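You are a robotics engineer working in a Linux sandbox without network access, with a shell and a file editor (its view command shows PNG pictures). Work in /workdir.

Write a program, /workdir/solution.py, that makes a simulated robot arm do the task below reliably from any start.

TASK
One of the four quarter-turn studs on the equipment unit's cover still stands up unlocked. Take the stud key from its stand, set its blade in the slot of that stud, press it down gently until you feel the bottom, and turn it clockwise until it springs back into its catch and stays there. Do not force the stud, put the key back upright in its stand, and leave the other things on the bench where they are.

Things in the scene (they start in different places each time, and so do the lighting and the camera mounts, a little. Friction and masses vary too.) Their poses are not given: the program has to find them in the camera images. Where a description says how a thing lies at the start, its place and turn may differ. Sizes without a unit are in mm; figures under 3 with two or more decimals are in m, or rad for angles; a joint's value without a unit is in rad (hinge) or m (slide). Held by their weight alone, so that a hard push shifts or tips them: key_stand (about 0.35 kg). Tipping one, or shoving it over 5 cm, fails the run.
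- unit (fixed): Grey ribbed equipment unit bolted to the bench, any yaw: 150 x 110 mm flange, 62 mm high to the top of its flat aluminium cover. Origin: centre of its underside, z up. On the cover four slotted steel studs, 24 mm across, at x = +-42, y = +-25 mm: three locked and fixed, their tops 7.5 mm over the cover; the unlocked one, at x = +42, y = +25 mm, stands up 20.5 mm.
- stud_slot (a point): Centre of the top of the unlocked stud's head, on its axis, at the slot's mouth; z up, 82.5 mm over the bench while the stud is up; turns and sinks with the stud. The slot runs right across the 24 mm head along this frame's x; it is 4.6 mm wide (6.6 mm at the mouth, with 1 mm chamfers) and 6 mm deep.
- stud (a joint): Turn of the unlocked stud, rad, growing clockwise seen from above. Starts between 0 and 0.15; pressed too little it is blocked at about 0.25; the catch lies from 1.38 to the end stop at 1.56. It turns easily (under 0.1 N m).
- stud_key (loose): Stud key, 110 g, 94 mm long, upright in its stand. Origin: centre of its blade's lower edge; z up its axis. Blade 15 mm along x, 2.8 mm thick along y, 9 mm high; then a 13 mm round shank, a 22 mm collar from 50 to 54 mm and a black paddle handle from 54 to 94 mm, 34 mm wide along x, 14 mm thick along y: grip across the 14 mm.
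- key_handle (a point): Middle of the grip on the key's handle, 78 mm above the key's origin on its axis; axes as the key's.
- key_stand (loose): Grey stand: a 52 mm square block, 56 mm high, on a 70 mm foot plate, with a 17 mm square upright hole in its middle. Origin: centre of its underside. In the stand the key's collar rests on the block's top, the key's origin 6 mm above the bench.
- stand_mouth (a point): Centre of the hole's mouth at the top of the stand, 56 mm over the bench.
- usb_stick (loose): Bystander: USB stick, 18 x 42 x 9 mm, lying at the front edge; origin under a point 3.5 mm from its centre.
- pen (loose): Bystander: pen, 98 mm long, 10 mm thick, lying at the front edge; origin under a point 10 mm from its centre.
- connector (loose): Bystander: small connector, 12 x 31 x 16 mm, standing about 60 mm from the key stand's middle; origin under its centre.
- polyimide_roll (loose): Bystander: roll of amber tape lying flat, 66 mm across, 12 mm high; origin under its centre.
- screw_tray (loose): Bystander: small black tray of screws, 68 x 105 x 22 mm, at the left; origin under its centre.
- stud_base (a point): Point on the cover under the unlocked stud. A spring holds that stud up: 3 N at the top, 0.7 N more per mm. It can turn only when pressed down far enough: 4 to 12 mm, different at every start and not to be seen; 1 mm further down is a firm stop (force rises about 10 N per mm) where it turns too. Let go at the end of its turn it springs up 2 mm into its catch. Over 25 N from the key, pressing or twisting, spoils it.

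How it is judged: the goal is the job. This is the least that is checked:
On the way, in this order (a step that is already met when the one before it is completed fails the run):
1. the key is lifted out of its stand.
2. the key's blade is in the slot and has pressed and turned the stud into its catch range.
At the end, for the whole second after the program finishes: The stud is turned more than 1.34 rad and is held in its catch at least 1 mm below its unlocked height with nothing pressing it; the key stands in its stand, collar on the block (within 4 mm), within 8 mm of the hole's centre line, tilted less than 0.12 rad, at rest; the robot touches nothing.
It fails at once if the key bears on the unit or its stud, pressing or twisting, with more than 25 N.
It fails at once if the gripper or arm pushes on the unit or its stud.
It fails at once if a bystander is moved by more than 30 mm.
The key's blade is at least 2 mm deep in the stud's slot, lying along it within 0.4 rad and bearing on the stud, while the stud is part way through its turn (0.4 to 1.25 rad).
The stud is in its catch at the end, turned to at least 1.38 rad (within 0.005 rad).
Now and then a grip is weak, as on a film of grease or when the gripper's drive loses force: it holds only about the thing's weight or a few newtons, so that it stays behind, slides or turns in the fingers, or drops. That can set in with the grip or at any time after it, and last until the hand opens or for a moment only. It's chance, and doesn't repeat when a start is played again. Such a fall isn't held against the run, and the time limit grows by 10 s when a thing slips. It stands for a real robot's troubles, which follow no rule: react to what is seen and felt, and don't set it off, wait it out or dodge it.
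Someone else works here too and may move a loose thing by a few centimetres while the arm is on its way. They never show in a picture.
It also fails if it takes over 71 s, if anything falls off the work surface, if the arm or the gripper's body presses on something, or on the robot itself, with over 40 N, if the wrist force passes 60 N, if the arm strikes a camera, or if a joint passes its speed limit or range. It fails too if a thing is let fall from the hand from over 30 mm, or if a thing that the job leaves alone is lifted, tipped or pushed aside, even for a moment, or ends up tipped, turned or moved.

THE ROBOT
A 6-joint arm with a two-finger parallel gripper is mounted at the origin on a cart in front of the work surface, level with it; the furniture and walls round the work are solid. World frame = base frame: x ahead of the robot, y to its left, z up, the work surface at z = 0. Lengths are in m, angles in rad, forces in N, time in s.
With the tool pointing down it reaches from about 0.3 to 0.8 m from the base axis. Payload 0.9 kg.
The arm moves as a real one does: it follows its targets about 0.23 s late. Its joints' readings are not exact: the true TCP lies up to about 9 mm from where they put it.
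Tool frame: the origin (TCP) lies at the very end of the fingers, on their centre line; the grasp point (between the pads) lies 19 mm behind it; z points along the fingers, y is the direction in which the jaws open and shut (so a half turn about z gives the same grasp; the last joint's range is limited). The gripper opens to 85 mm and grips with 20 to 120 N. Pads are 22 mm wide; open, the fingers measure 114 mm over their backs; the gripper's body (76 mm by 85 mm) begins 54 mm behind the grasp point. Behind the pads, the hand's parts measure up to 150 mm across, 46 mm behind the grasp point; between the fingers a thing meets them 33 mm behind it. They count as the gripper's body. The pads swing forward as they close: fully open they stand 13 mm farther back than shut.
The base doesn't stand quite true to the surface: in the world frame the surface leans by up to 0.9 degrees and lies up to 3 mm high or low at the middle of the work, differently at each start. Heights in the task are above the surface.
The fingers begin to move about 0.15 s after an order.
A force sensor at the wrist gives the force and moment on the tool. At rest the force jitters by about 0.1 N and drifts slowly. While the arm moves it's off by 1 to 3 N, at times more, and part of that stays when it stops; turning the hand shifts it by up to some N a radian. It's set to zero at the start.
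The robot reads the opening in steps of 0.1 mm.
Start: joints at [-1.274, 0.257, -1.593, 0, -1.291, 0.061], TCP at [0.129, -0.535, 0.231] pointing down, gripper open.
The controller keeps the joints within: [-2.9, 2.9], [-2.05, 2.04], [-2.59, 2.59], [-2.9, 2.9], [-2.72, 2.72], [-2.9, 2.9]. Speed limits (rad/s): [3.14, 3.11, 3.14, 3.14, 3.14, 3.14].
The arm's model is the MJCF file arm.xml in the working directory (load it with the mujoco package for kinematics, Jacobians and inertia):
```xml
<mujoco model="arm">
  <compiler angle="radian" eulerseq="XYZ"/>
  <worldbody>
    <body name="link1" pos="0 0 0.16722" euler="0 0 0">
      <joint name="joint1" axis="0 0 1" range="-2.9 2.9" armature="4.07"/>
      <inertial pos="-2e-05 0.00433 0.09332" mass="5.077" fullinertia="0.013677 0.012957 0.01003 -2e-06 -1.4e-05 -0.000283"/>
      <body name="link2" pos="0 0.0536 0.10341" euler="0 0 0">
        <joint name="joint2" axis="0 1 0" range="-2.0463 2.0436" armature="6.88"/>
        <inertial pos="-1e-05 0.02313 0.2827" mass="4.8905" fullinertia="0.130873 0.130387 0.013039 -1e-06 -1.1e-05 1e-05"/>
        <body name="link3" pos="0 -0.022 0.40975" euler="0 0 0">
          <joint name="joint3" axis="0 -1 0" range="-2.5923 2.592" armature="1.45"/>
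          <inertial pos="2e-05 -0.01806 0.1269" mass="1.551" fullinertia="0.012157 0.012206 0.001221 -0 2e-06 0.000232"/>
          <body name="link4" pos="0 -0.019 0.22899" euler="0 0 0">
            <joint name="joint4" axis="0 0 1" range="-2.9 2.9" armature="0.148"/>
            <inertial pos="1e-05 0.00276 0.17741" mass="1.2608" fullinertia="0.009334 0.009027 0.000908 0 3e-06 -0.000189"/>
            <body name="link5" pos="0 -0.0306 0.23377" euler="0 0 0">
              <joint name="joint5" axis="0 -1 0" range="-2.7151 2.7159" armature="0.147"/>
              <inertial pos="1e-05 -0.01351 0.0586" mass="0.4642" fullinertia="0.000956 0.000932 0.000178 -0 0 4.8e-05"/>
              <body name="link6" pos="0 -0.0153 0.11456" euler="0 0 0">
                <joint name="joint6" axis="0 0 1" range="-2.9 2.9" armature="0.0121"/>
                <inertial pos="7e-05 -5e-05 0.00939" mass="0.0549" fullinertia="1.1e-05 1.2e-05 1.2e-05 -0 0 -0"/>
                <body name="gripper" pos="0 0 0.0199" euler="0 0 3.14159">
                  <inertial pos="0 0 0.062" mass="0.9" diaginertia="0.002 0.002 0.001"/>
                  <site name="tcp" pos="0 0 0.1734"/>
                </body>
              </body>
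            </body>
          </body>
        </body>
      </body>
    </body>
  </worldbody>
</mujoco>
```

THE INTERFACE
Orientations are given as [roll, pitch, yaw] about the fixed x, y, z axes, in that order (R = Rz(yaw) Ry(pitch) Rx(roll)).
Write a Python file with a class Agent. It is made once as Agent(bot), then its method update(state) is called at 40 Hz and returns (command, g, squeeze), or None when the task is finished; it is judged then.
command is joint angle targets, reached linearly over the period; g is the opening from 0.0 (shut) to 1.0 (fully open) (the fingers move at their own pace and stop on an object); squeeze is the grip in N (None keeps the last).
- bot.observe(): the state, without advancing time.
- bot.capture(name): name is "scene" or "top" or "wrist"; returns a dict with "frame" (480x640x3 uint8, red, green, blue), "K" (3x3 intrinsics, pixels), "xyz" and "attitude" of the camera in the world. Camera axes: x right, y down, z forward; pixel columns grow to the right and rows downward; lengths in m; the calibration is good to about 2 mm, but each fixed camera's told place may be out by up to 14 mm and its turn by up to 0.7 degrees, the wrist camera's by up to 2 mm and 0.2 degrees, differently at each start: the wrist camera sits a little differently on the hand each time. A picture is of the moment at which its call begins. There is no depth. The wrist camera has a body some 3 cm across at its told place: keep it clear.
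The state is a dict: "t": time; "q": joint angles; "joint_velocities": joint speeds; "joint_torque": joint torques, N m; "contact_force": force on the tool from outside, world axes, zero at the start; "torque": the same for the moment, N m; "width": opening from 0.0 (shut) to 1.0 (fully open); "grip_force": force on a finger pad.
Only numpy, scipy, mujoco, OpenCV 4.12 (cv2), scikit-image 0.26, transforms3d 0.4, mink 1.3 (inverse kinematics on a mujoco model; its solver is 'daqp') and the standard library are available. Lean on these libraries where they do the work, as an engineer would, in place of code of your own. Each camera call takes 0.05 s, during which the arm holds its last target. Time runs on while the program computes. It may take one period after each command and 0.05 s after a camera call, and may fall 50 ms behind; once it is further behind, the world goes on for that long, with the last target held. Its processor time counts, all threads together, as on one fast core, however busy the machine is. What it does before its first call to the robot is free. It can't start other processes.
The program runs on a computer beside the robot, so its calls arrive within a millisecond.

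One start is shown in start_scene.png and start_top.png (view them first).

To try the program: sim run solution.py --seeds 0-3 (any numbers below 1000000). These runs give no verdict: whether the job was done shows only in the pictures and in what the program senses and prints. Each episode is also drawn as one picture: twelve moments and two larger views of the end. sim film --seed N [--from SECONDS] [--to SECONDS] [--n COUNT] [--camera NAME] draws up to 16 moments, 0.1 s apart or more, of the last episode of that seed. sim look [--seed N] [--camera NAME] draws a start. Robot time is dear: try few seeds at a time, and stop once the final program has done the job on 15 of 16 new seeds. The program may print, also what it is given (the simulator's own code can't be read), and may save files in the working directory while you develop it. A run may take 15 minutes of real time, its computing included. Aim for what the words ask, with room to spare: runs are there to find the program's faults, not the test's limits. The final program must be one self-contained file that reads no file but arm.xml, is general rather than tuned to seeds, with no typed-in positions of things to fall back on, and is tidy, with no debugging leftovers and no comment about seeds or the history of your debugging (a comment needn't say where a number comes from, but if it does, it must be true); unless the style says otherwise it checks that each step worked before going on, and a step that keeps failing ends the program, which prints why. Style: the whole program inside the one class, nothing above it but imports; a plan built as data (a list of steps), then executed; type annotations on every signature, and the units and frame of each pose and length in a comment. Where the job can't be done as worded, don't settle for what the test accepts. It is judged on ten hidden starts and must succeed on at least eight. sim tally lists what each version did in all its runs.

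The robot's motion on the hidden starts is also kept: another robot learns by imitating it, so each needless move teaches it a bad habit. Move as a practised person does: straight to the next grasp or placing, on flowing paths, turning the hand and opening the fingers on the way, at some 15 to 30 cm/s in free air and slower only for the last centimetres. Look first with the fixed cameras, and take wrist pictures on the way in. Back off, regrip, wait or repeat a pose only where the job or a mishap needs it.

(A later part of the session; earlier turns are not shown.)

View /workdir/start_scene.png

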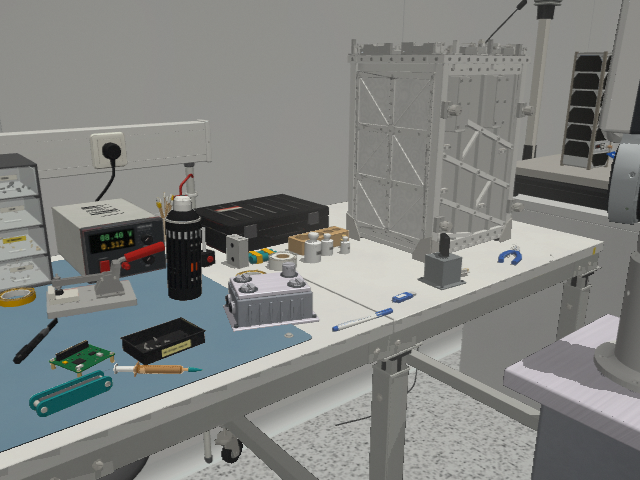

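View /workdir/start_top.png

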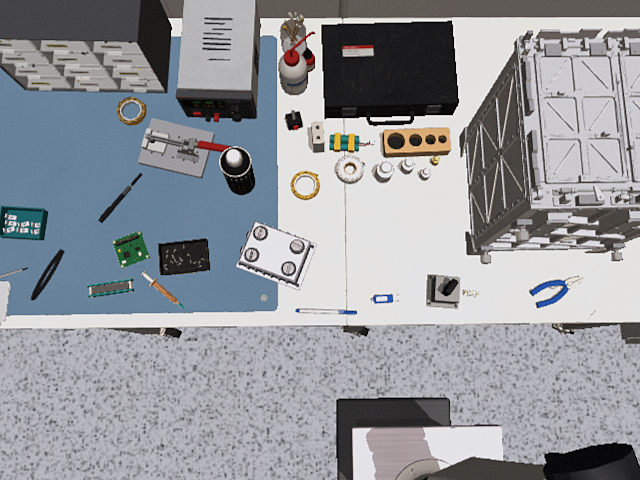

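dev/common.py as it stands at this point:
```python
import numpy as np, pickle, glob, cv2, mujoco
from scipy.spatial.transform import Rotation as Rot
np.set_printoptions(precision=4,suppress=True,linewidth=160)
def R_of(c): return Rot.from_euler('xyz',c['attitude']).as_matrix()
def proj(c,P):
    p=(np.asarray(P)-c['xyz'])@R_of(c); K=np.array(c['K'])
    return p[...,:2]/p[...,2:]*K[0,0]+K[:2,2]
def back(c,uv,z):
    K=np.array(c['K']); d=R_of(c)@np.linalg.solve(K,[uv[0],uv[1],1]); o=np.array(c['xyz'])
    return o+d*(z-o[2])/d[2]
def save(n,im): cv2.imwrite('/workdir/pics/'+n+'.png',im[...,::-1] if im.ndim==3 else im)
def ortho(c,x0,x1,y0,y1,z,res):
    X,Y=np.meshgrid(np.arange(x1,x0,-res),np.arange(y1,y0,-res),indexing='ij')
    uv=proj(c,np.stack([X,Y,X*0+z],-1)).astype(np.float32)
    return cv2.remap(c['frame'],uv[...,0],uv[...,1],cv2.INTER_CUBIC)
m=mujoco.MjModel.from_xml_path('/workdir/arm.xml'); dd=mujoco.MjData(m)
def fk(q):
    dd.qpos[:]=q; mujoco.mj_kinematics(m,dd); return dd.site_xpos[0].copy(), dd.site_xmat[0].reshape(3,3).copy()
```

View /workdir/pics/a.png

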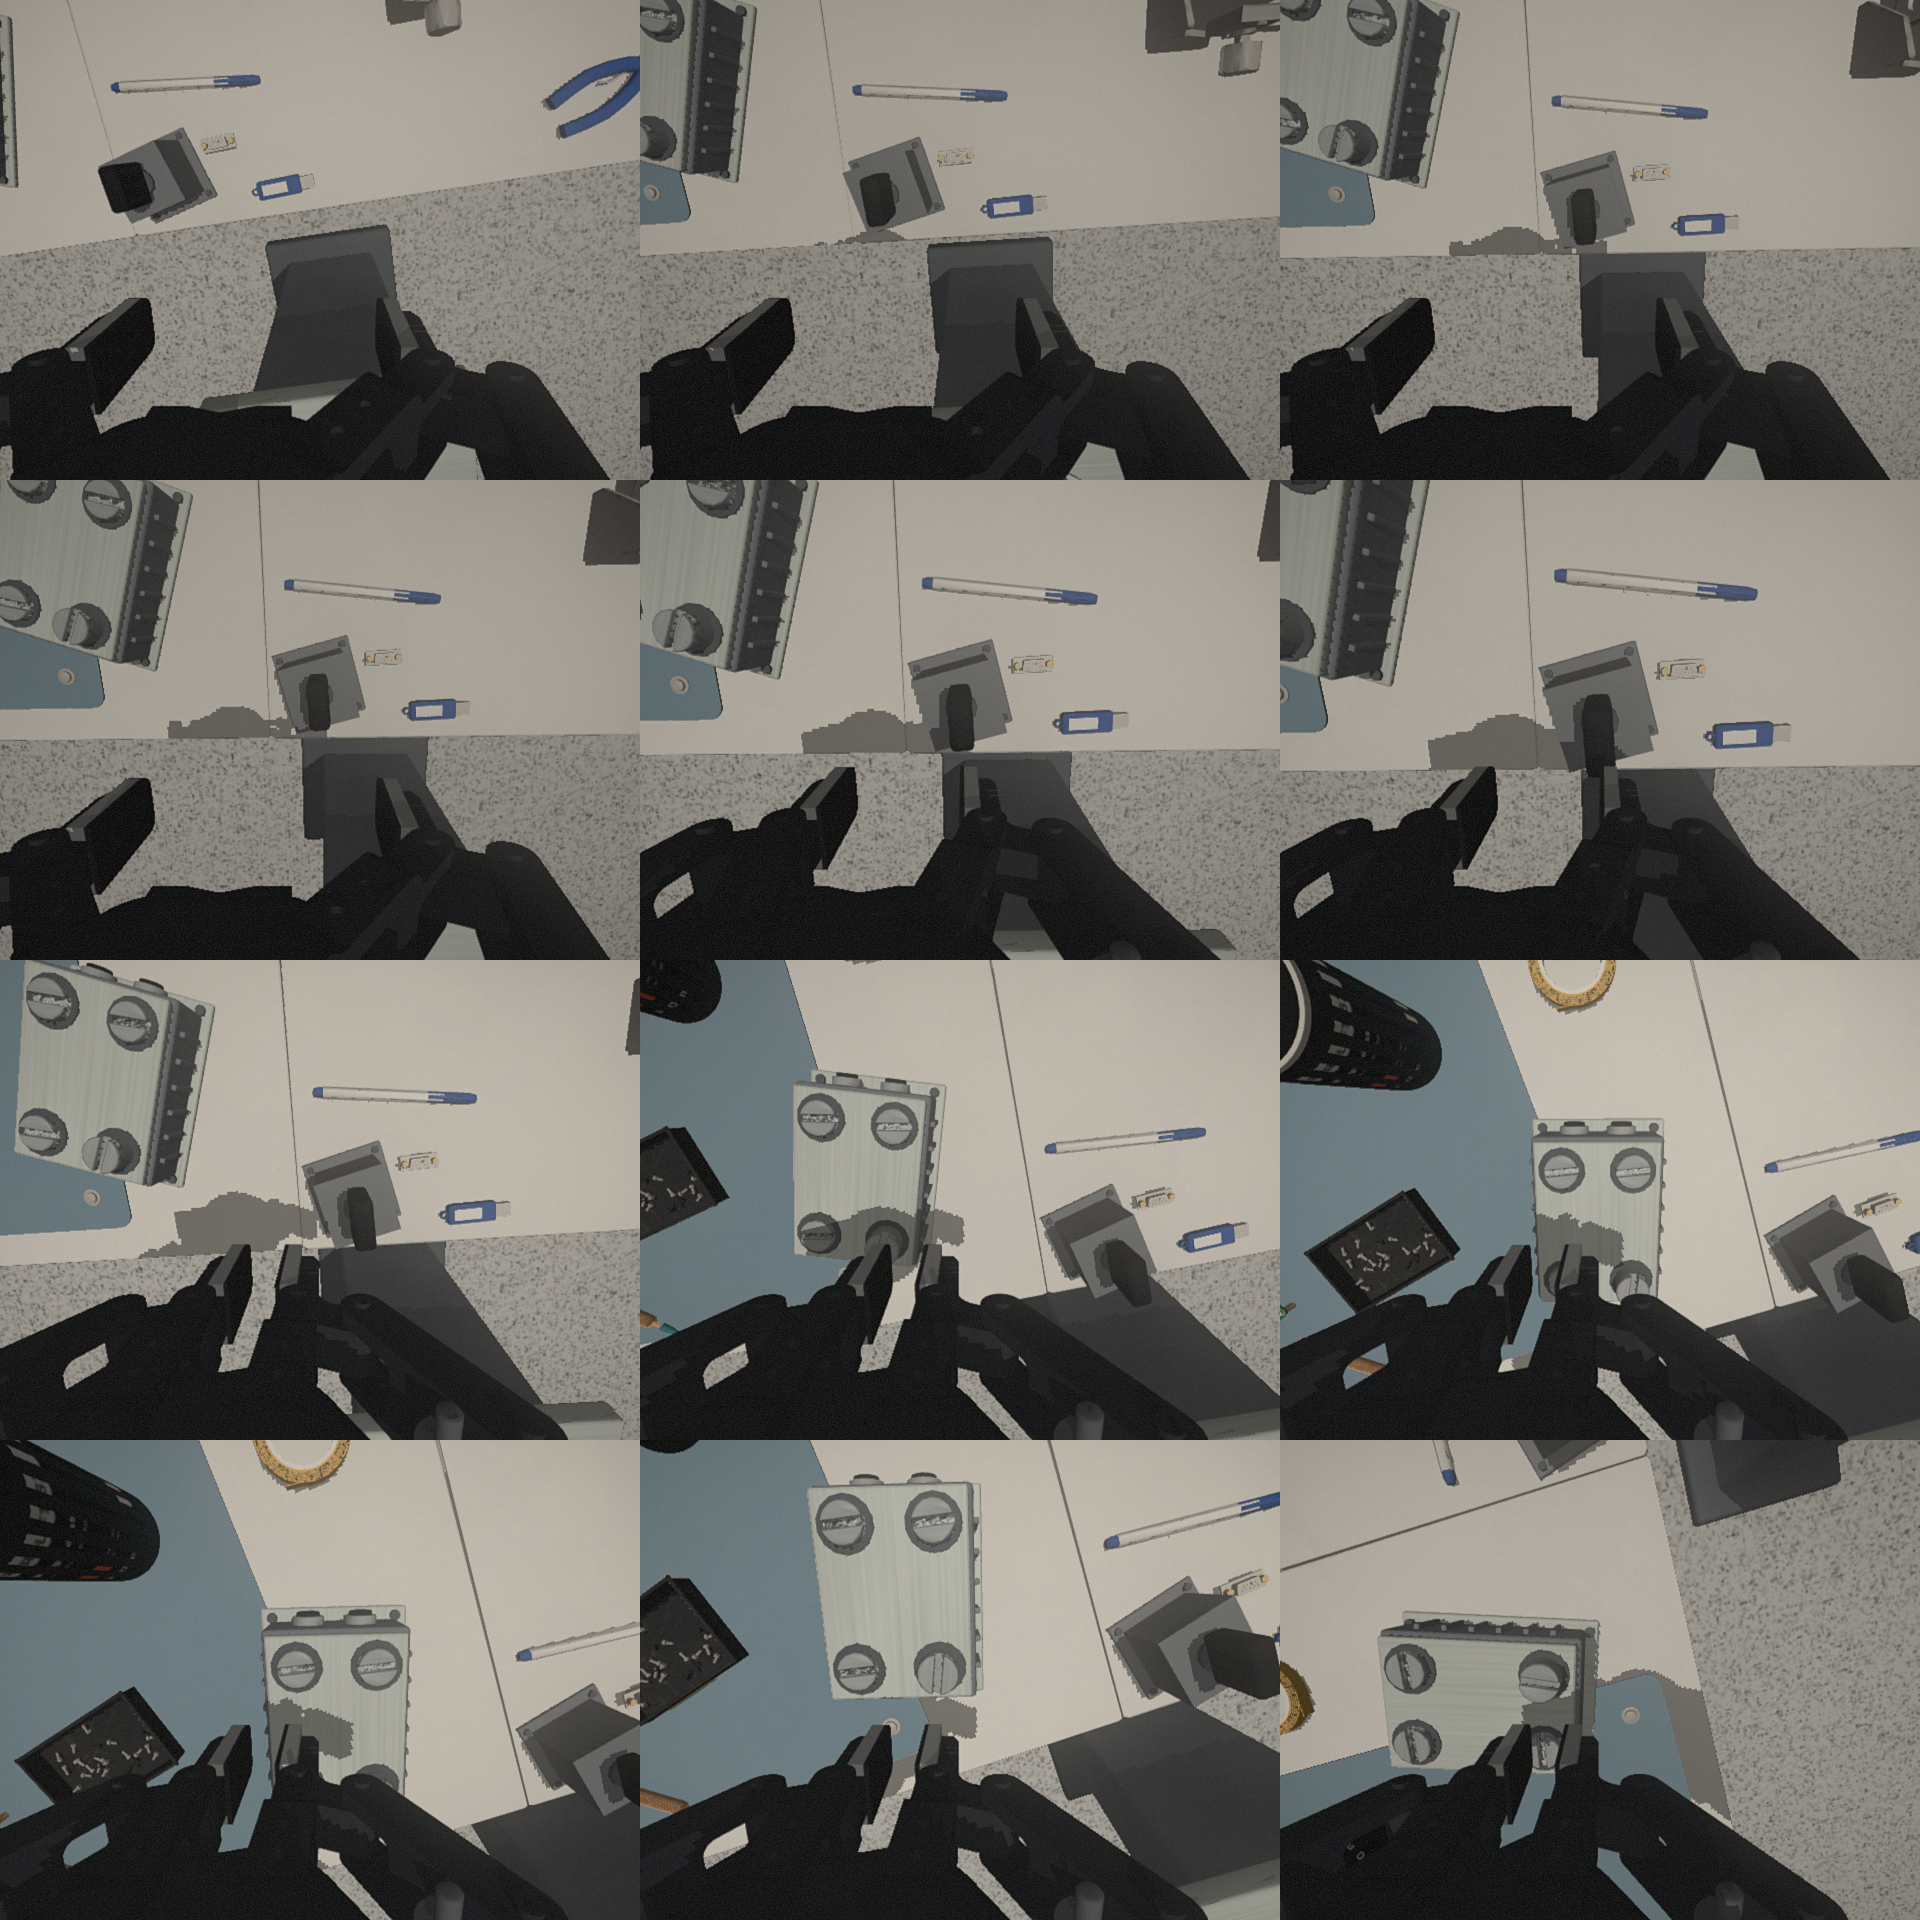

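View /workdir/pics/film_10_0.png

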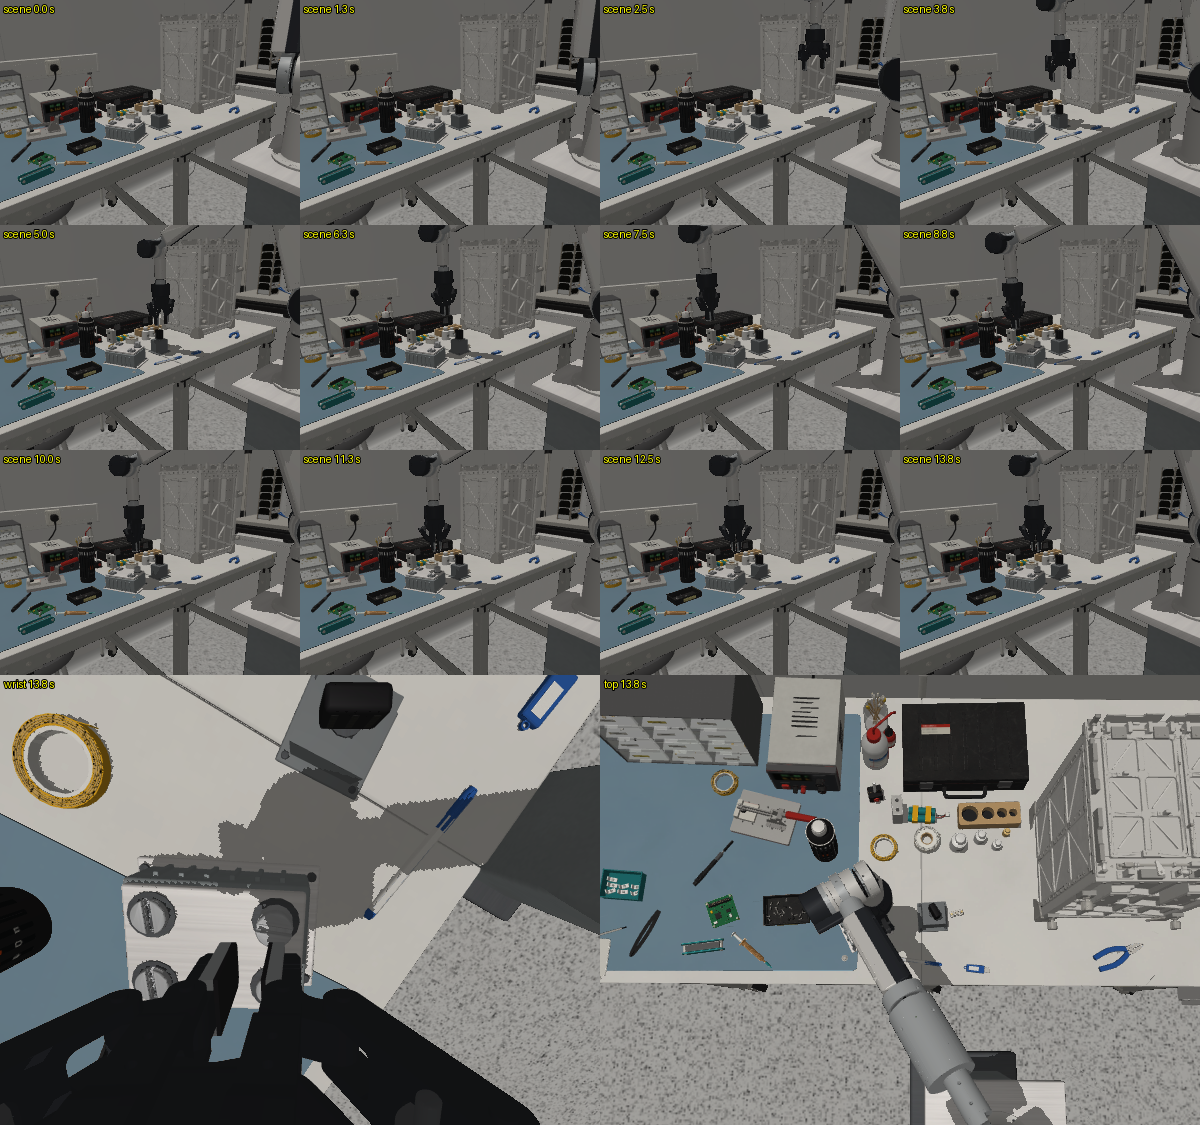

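```bash
cd /workdir/dev; cat > v5.py <<'E'
from common import *
E=[[c for c in pickle.load(open(f,'rb'))[1] if c['name']=='wrist'] for f in sorted(glob.glob('/workdir/data/e*'))]
def crop(c,u,v,n=80,f=4):
    im=cv2.getRectSubPix(c['frame'],(2*n,2*n),(u+.5,v+.5)); im=(255*(im/255.)**.7).astype(np.uint8)
    return cv2.resize(im,None,fx=f,fy=f,interpolation=cv2.INTER_CUBIC)
W=E[0]
save('a',np.vstack([np.hstack([crop(W[11],260,200),crop(W[11],260,90),crop(W[4],70,130)]),np.hstack([crop(W[6],320,230),crop(W[8],460,270),crop(W[11],540,210)])]))
E
python v5.py
```

View /workdir/pics/a.png

View /workdir/pics/b.png

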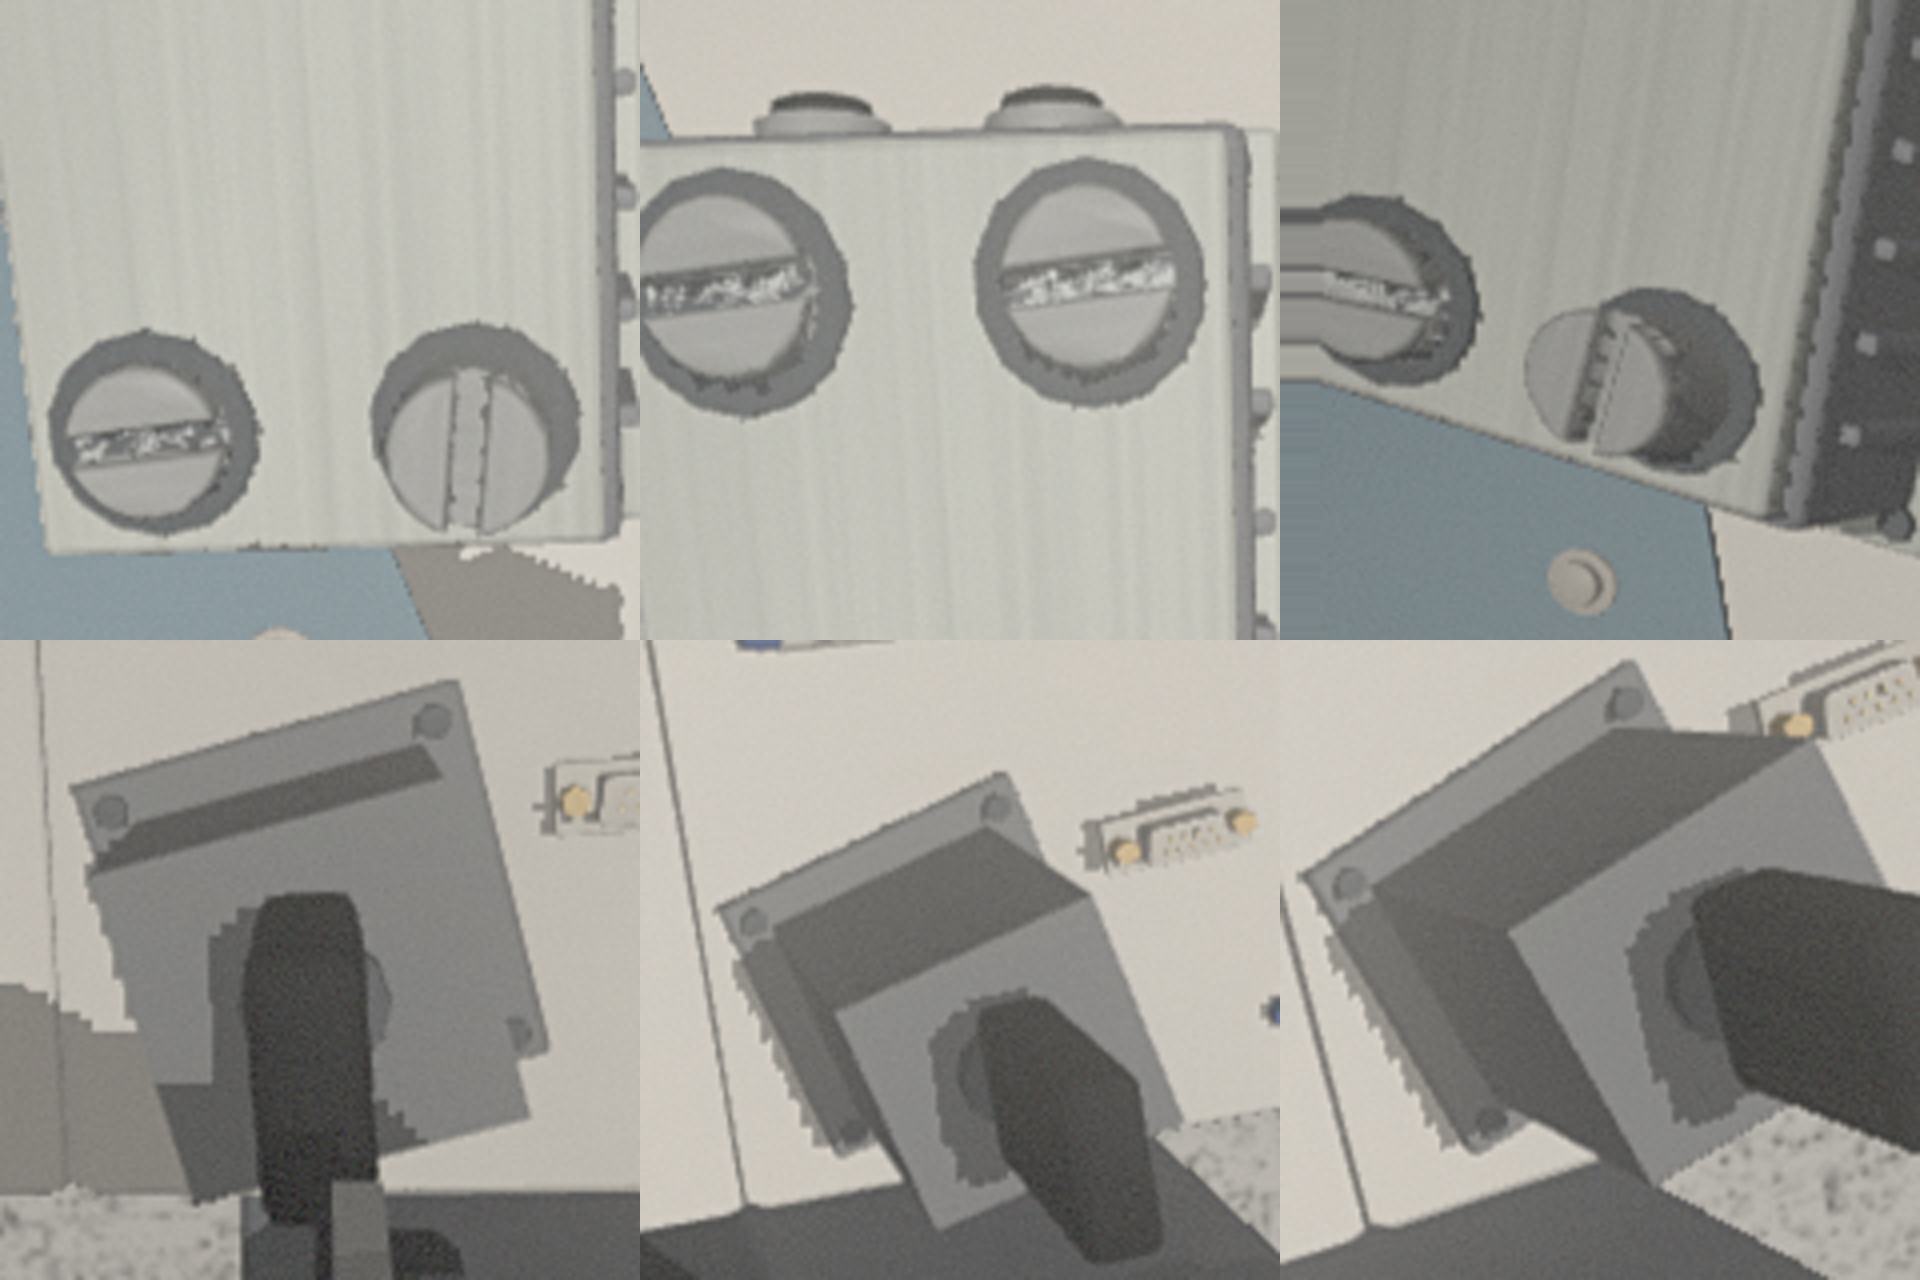

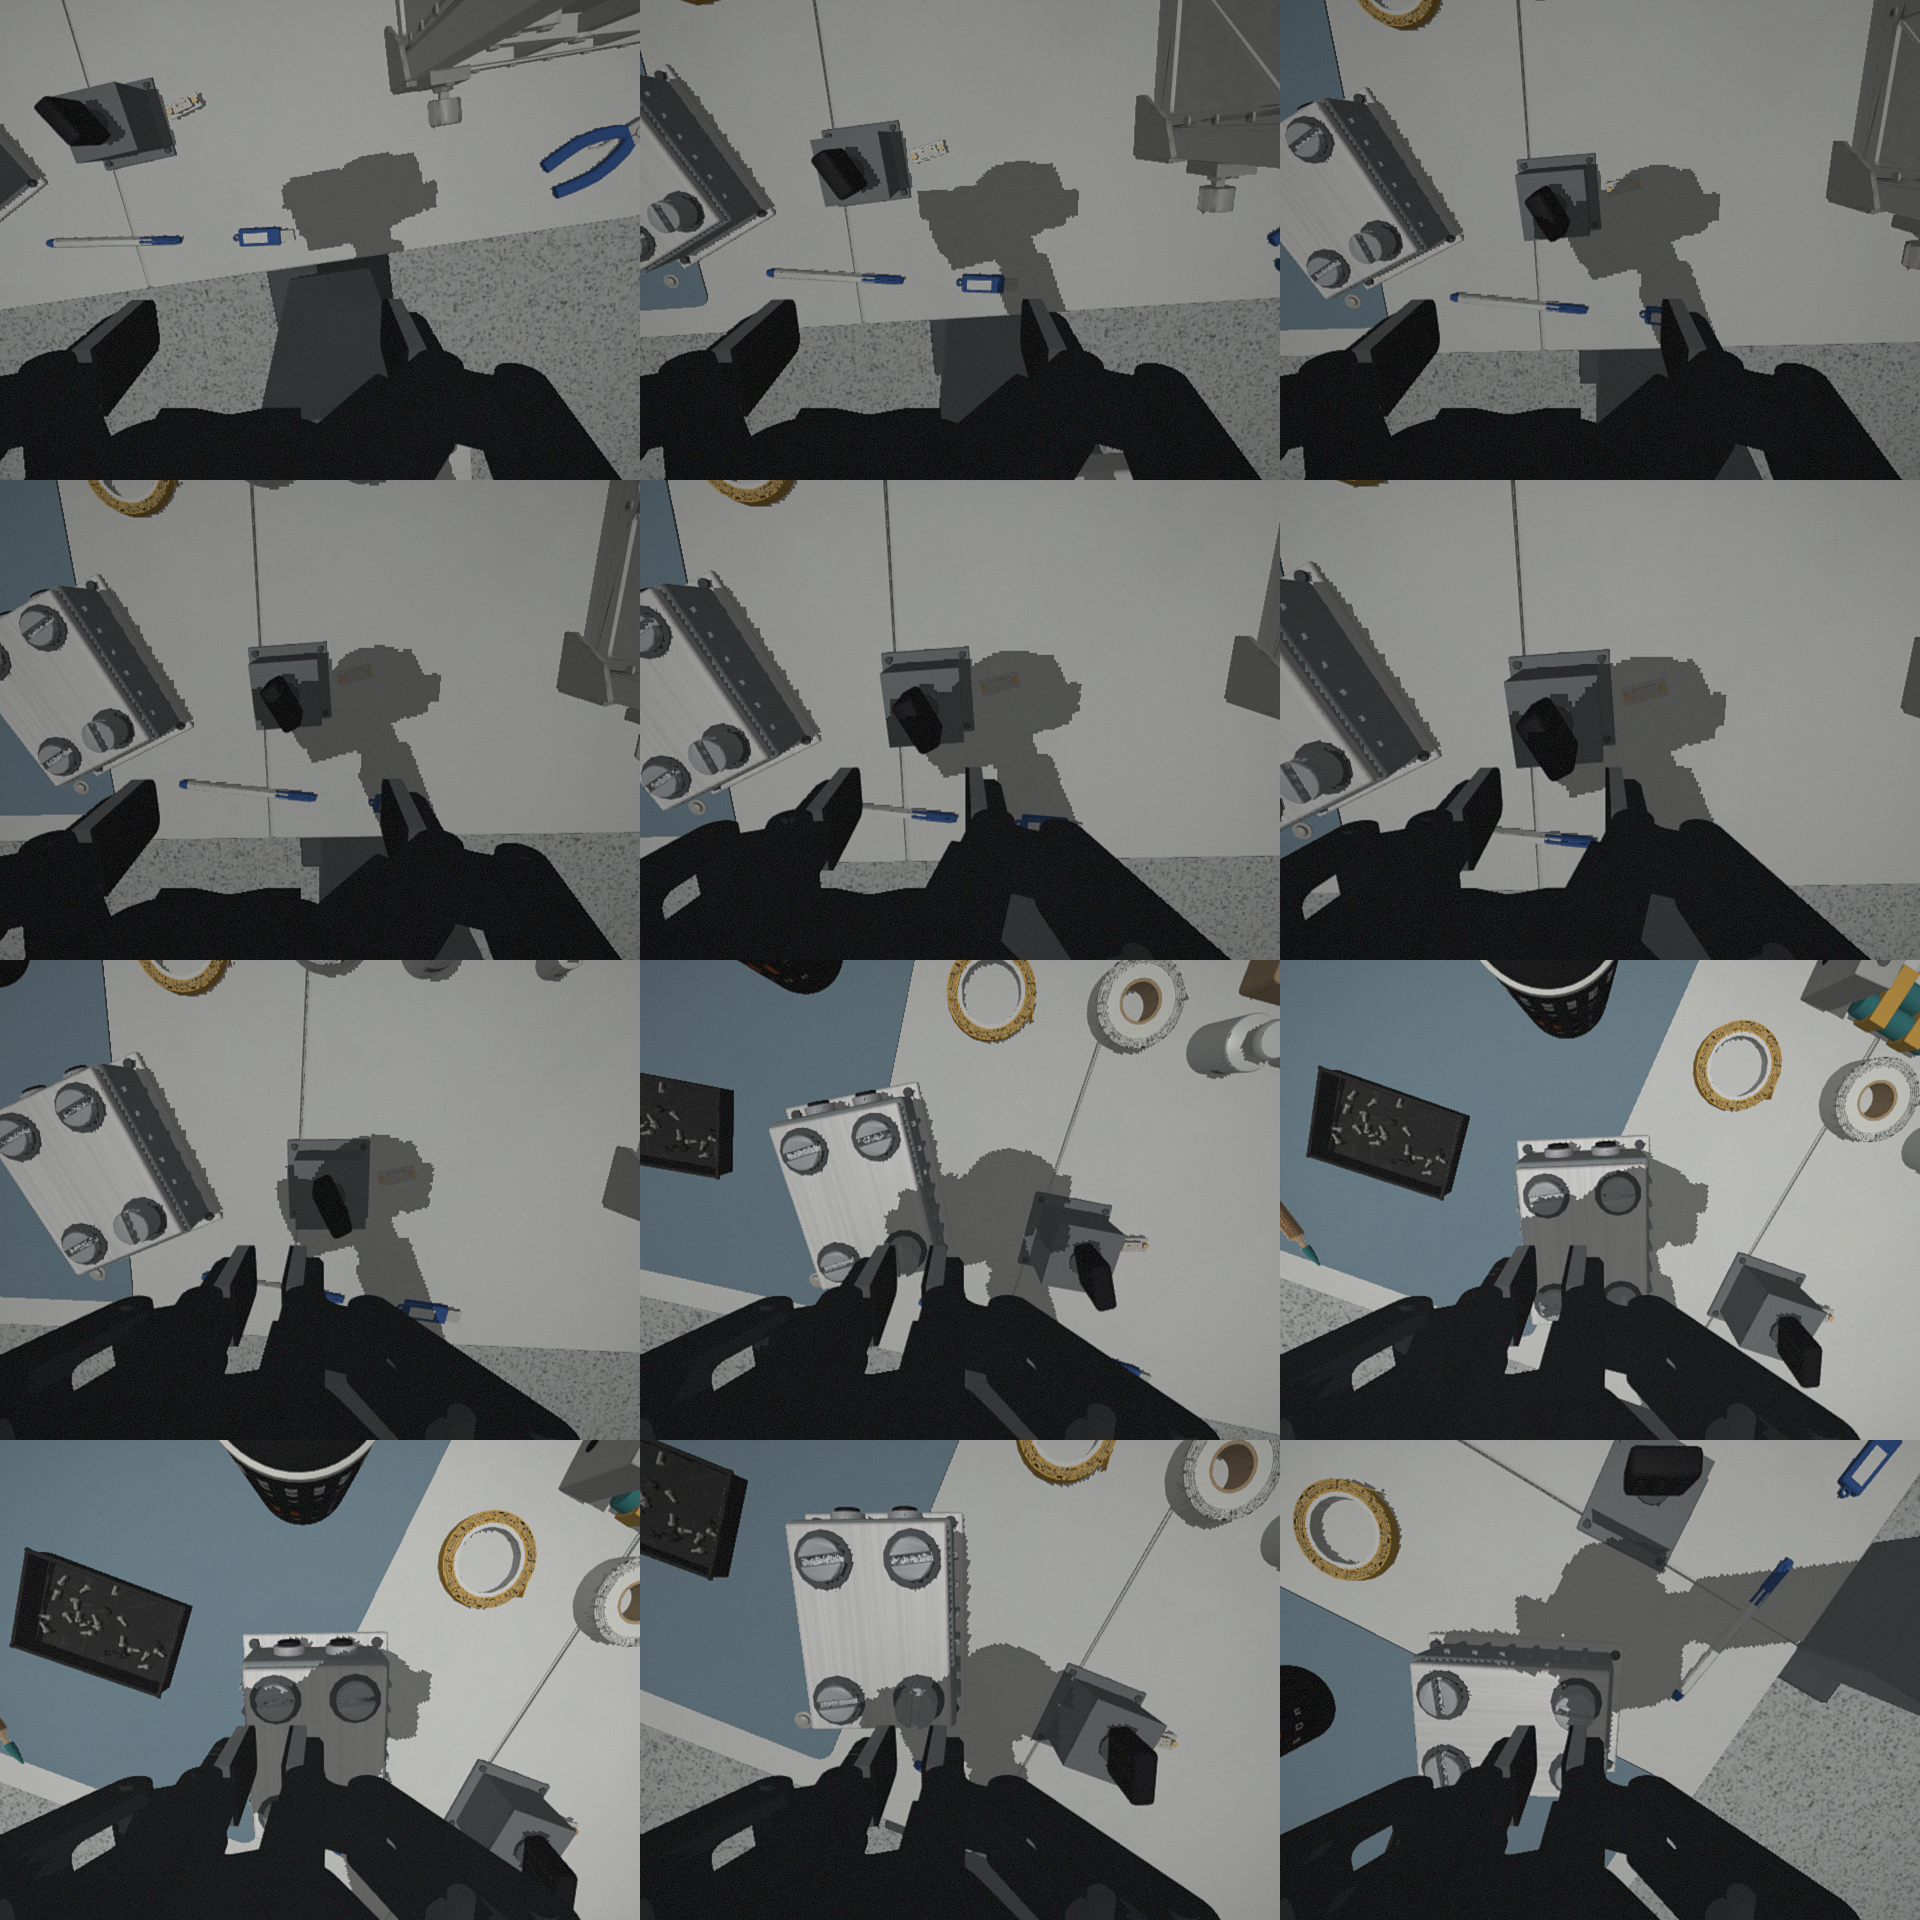

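```bash
cd /workdir/dev; cat > v6.py <<'E'
from common import *
G=[pickle.load(open(f,'rb')) for f in sorted(glob.glob('/workdir/data/g*'))]
out=[]
for g in G[:4]:
    c=g['wrist']; p,R=fk(g['st']['q']); row=[]
    for (u0,s) in ((50,-1),(330,1)):
        im=(255*(c['frame'][280:430,u0:u0+150]/255.)**.55).astype(np.uint8); f=3
        im=cv2.resize(im,None,fx=f,fy=f,interpolation=cv2.INTER_CUBIC)
        for x in(-.011,.011):
          for y in (.0425,.05):
            for z in(-.013,-.0505):
                uv=(proj(c,p+R@[x,s*y,z])-[u0,280]+.5)*f; cv2.circle(im,tuple(uv.astype(int)),2,(255,0,0),-1)
        row.append(im)
    out.append(np.hstack(row))
save('a',np.vstack([np.hstack(out[:2]),np.hstack(out[2:])]))
E
python v6.py
```

View /workdir/pics/a.png

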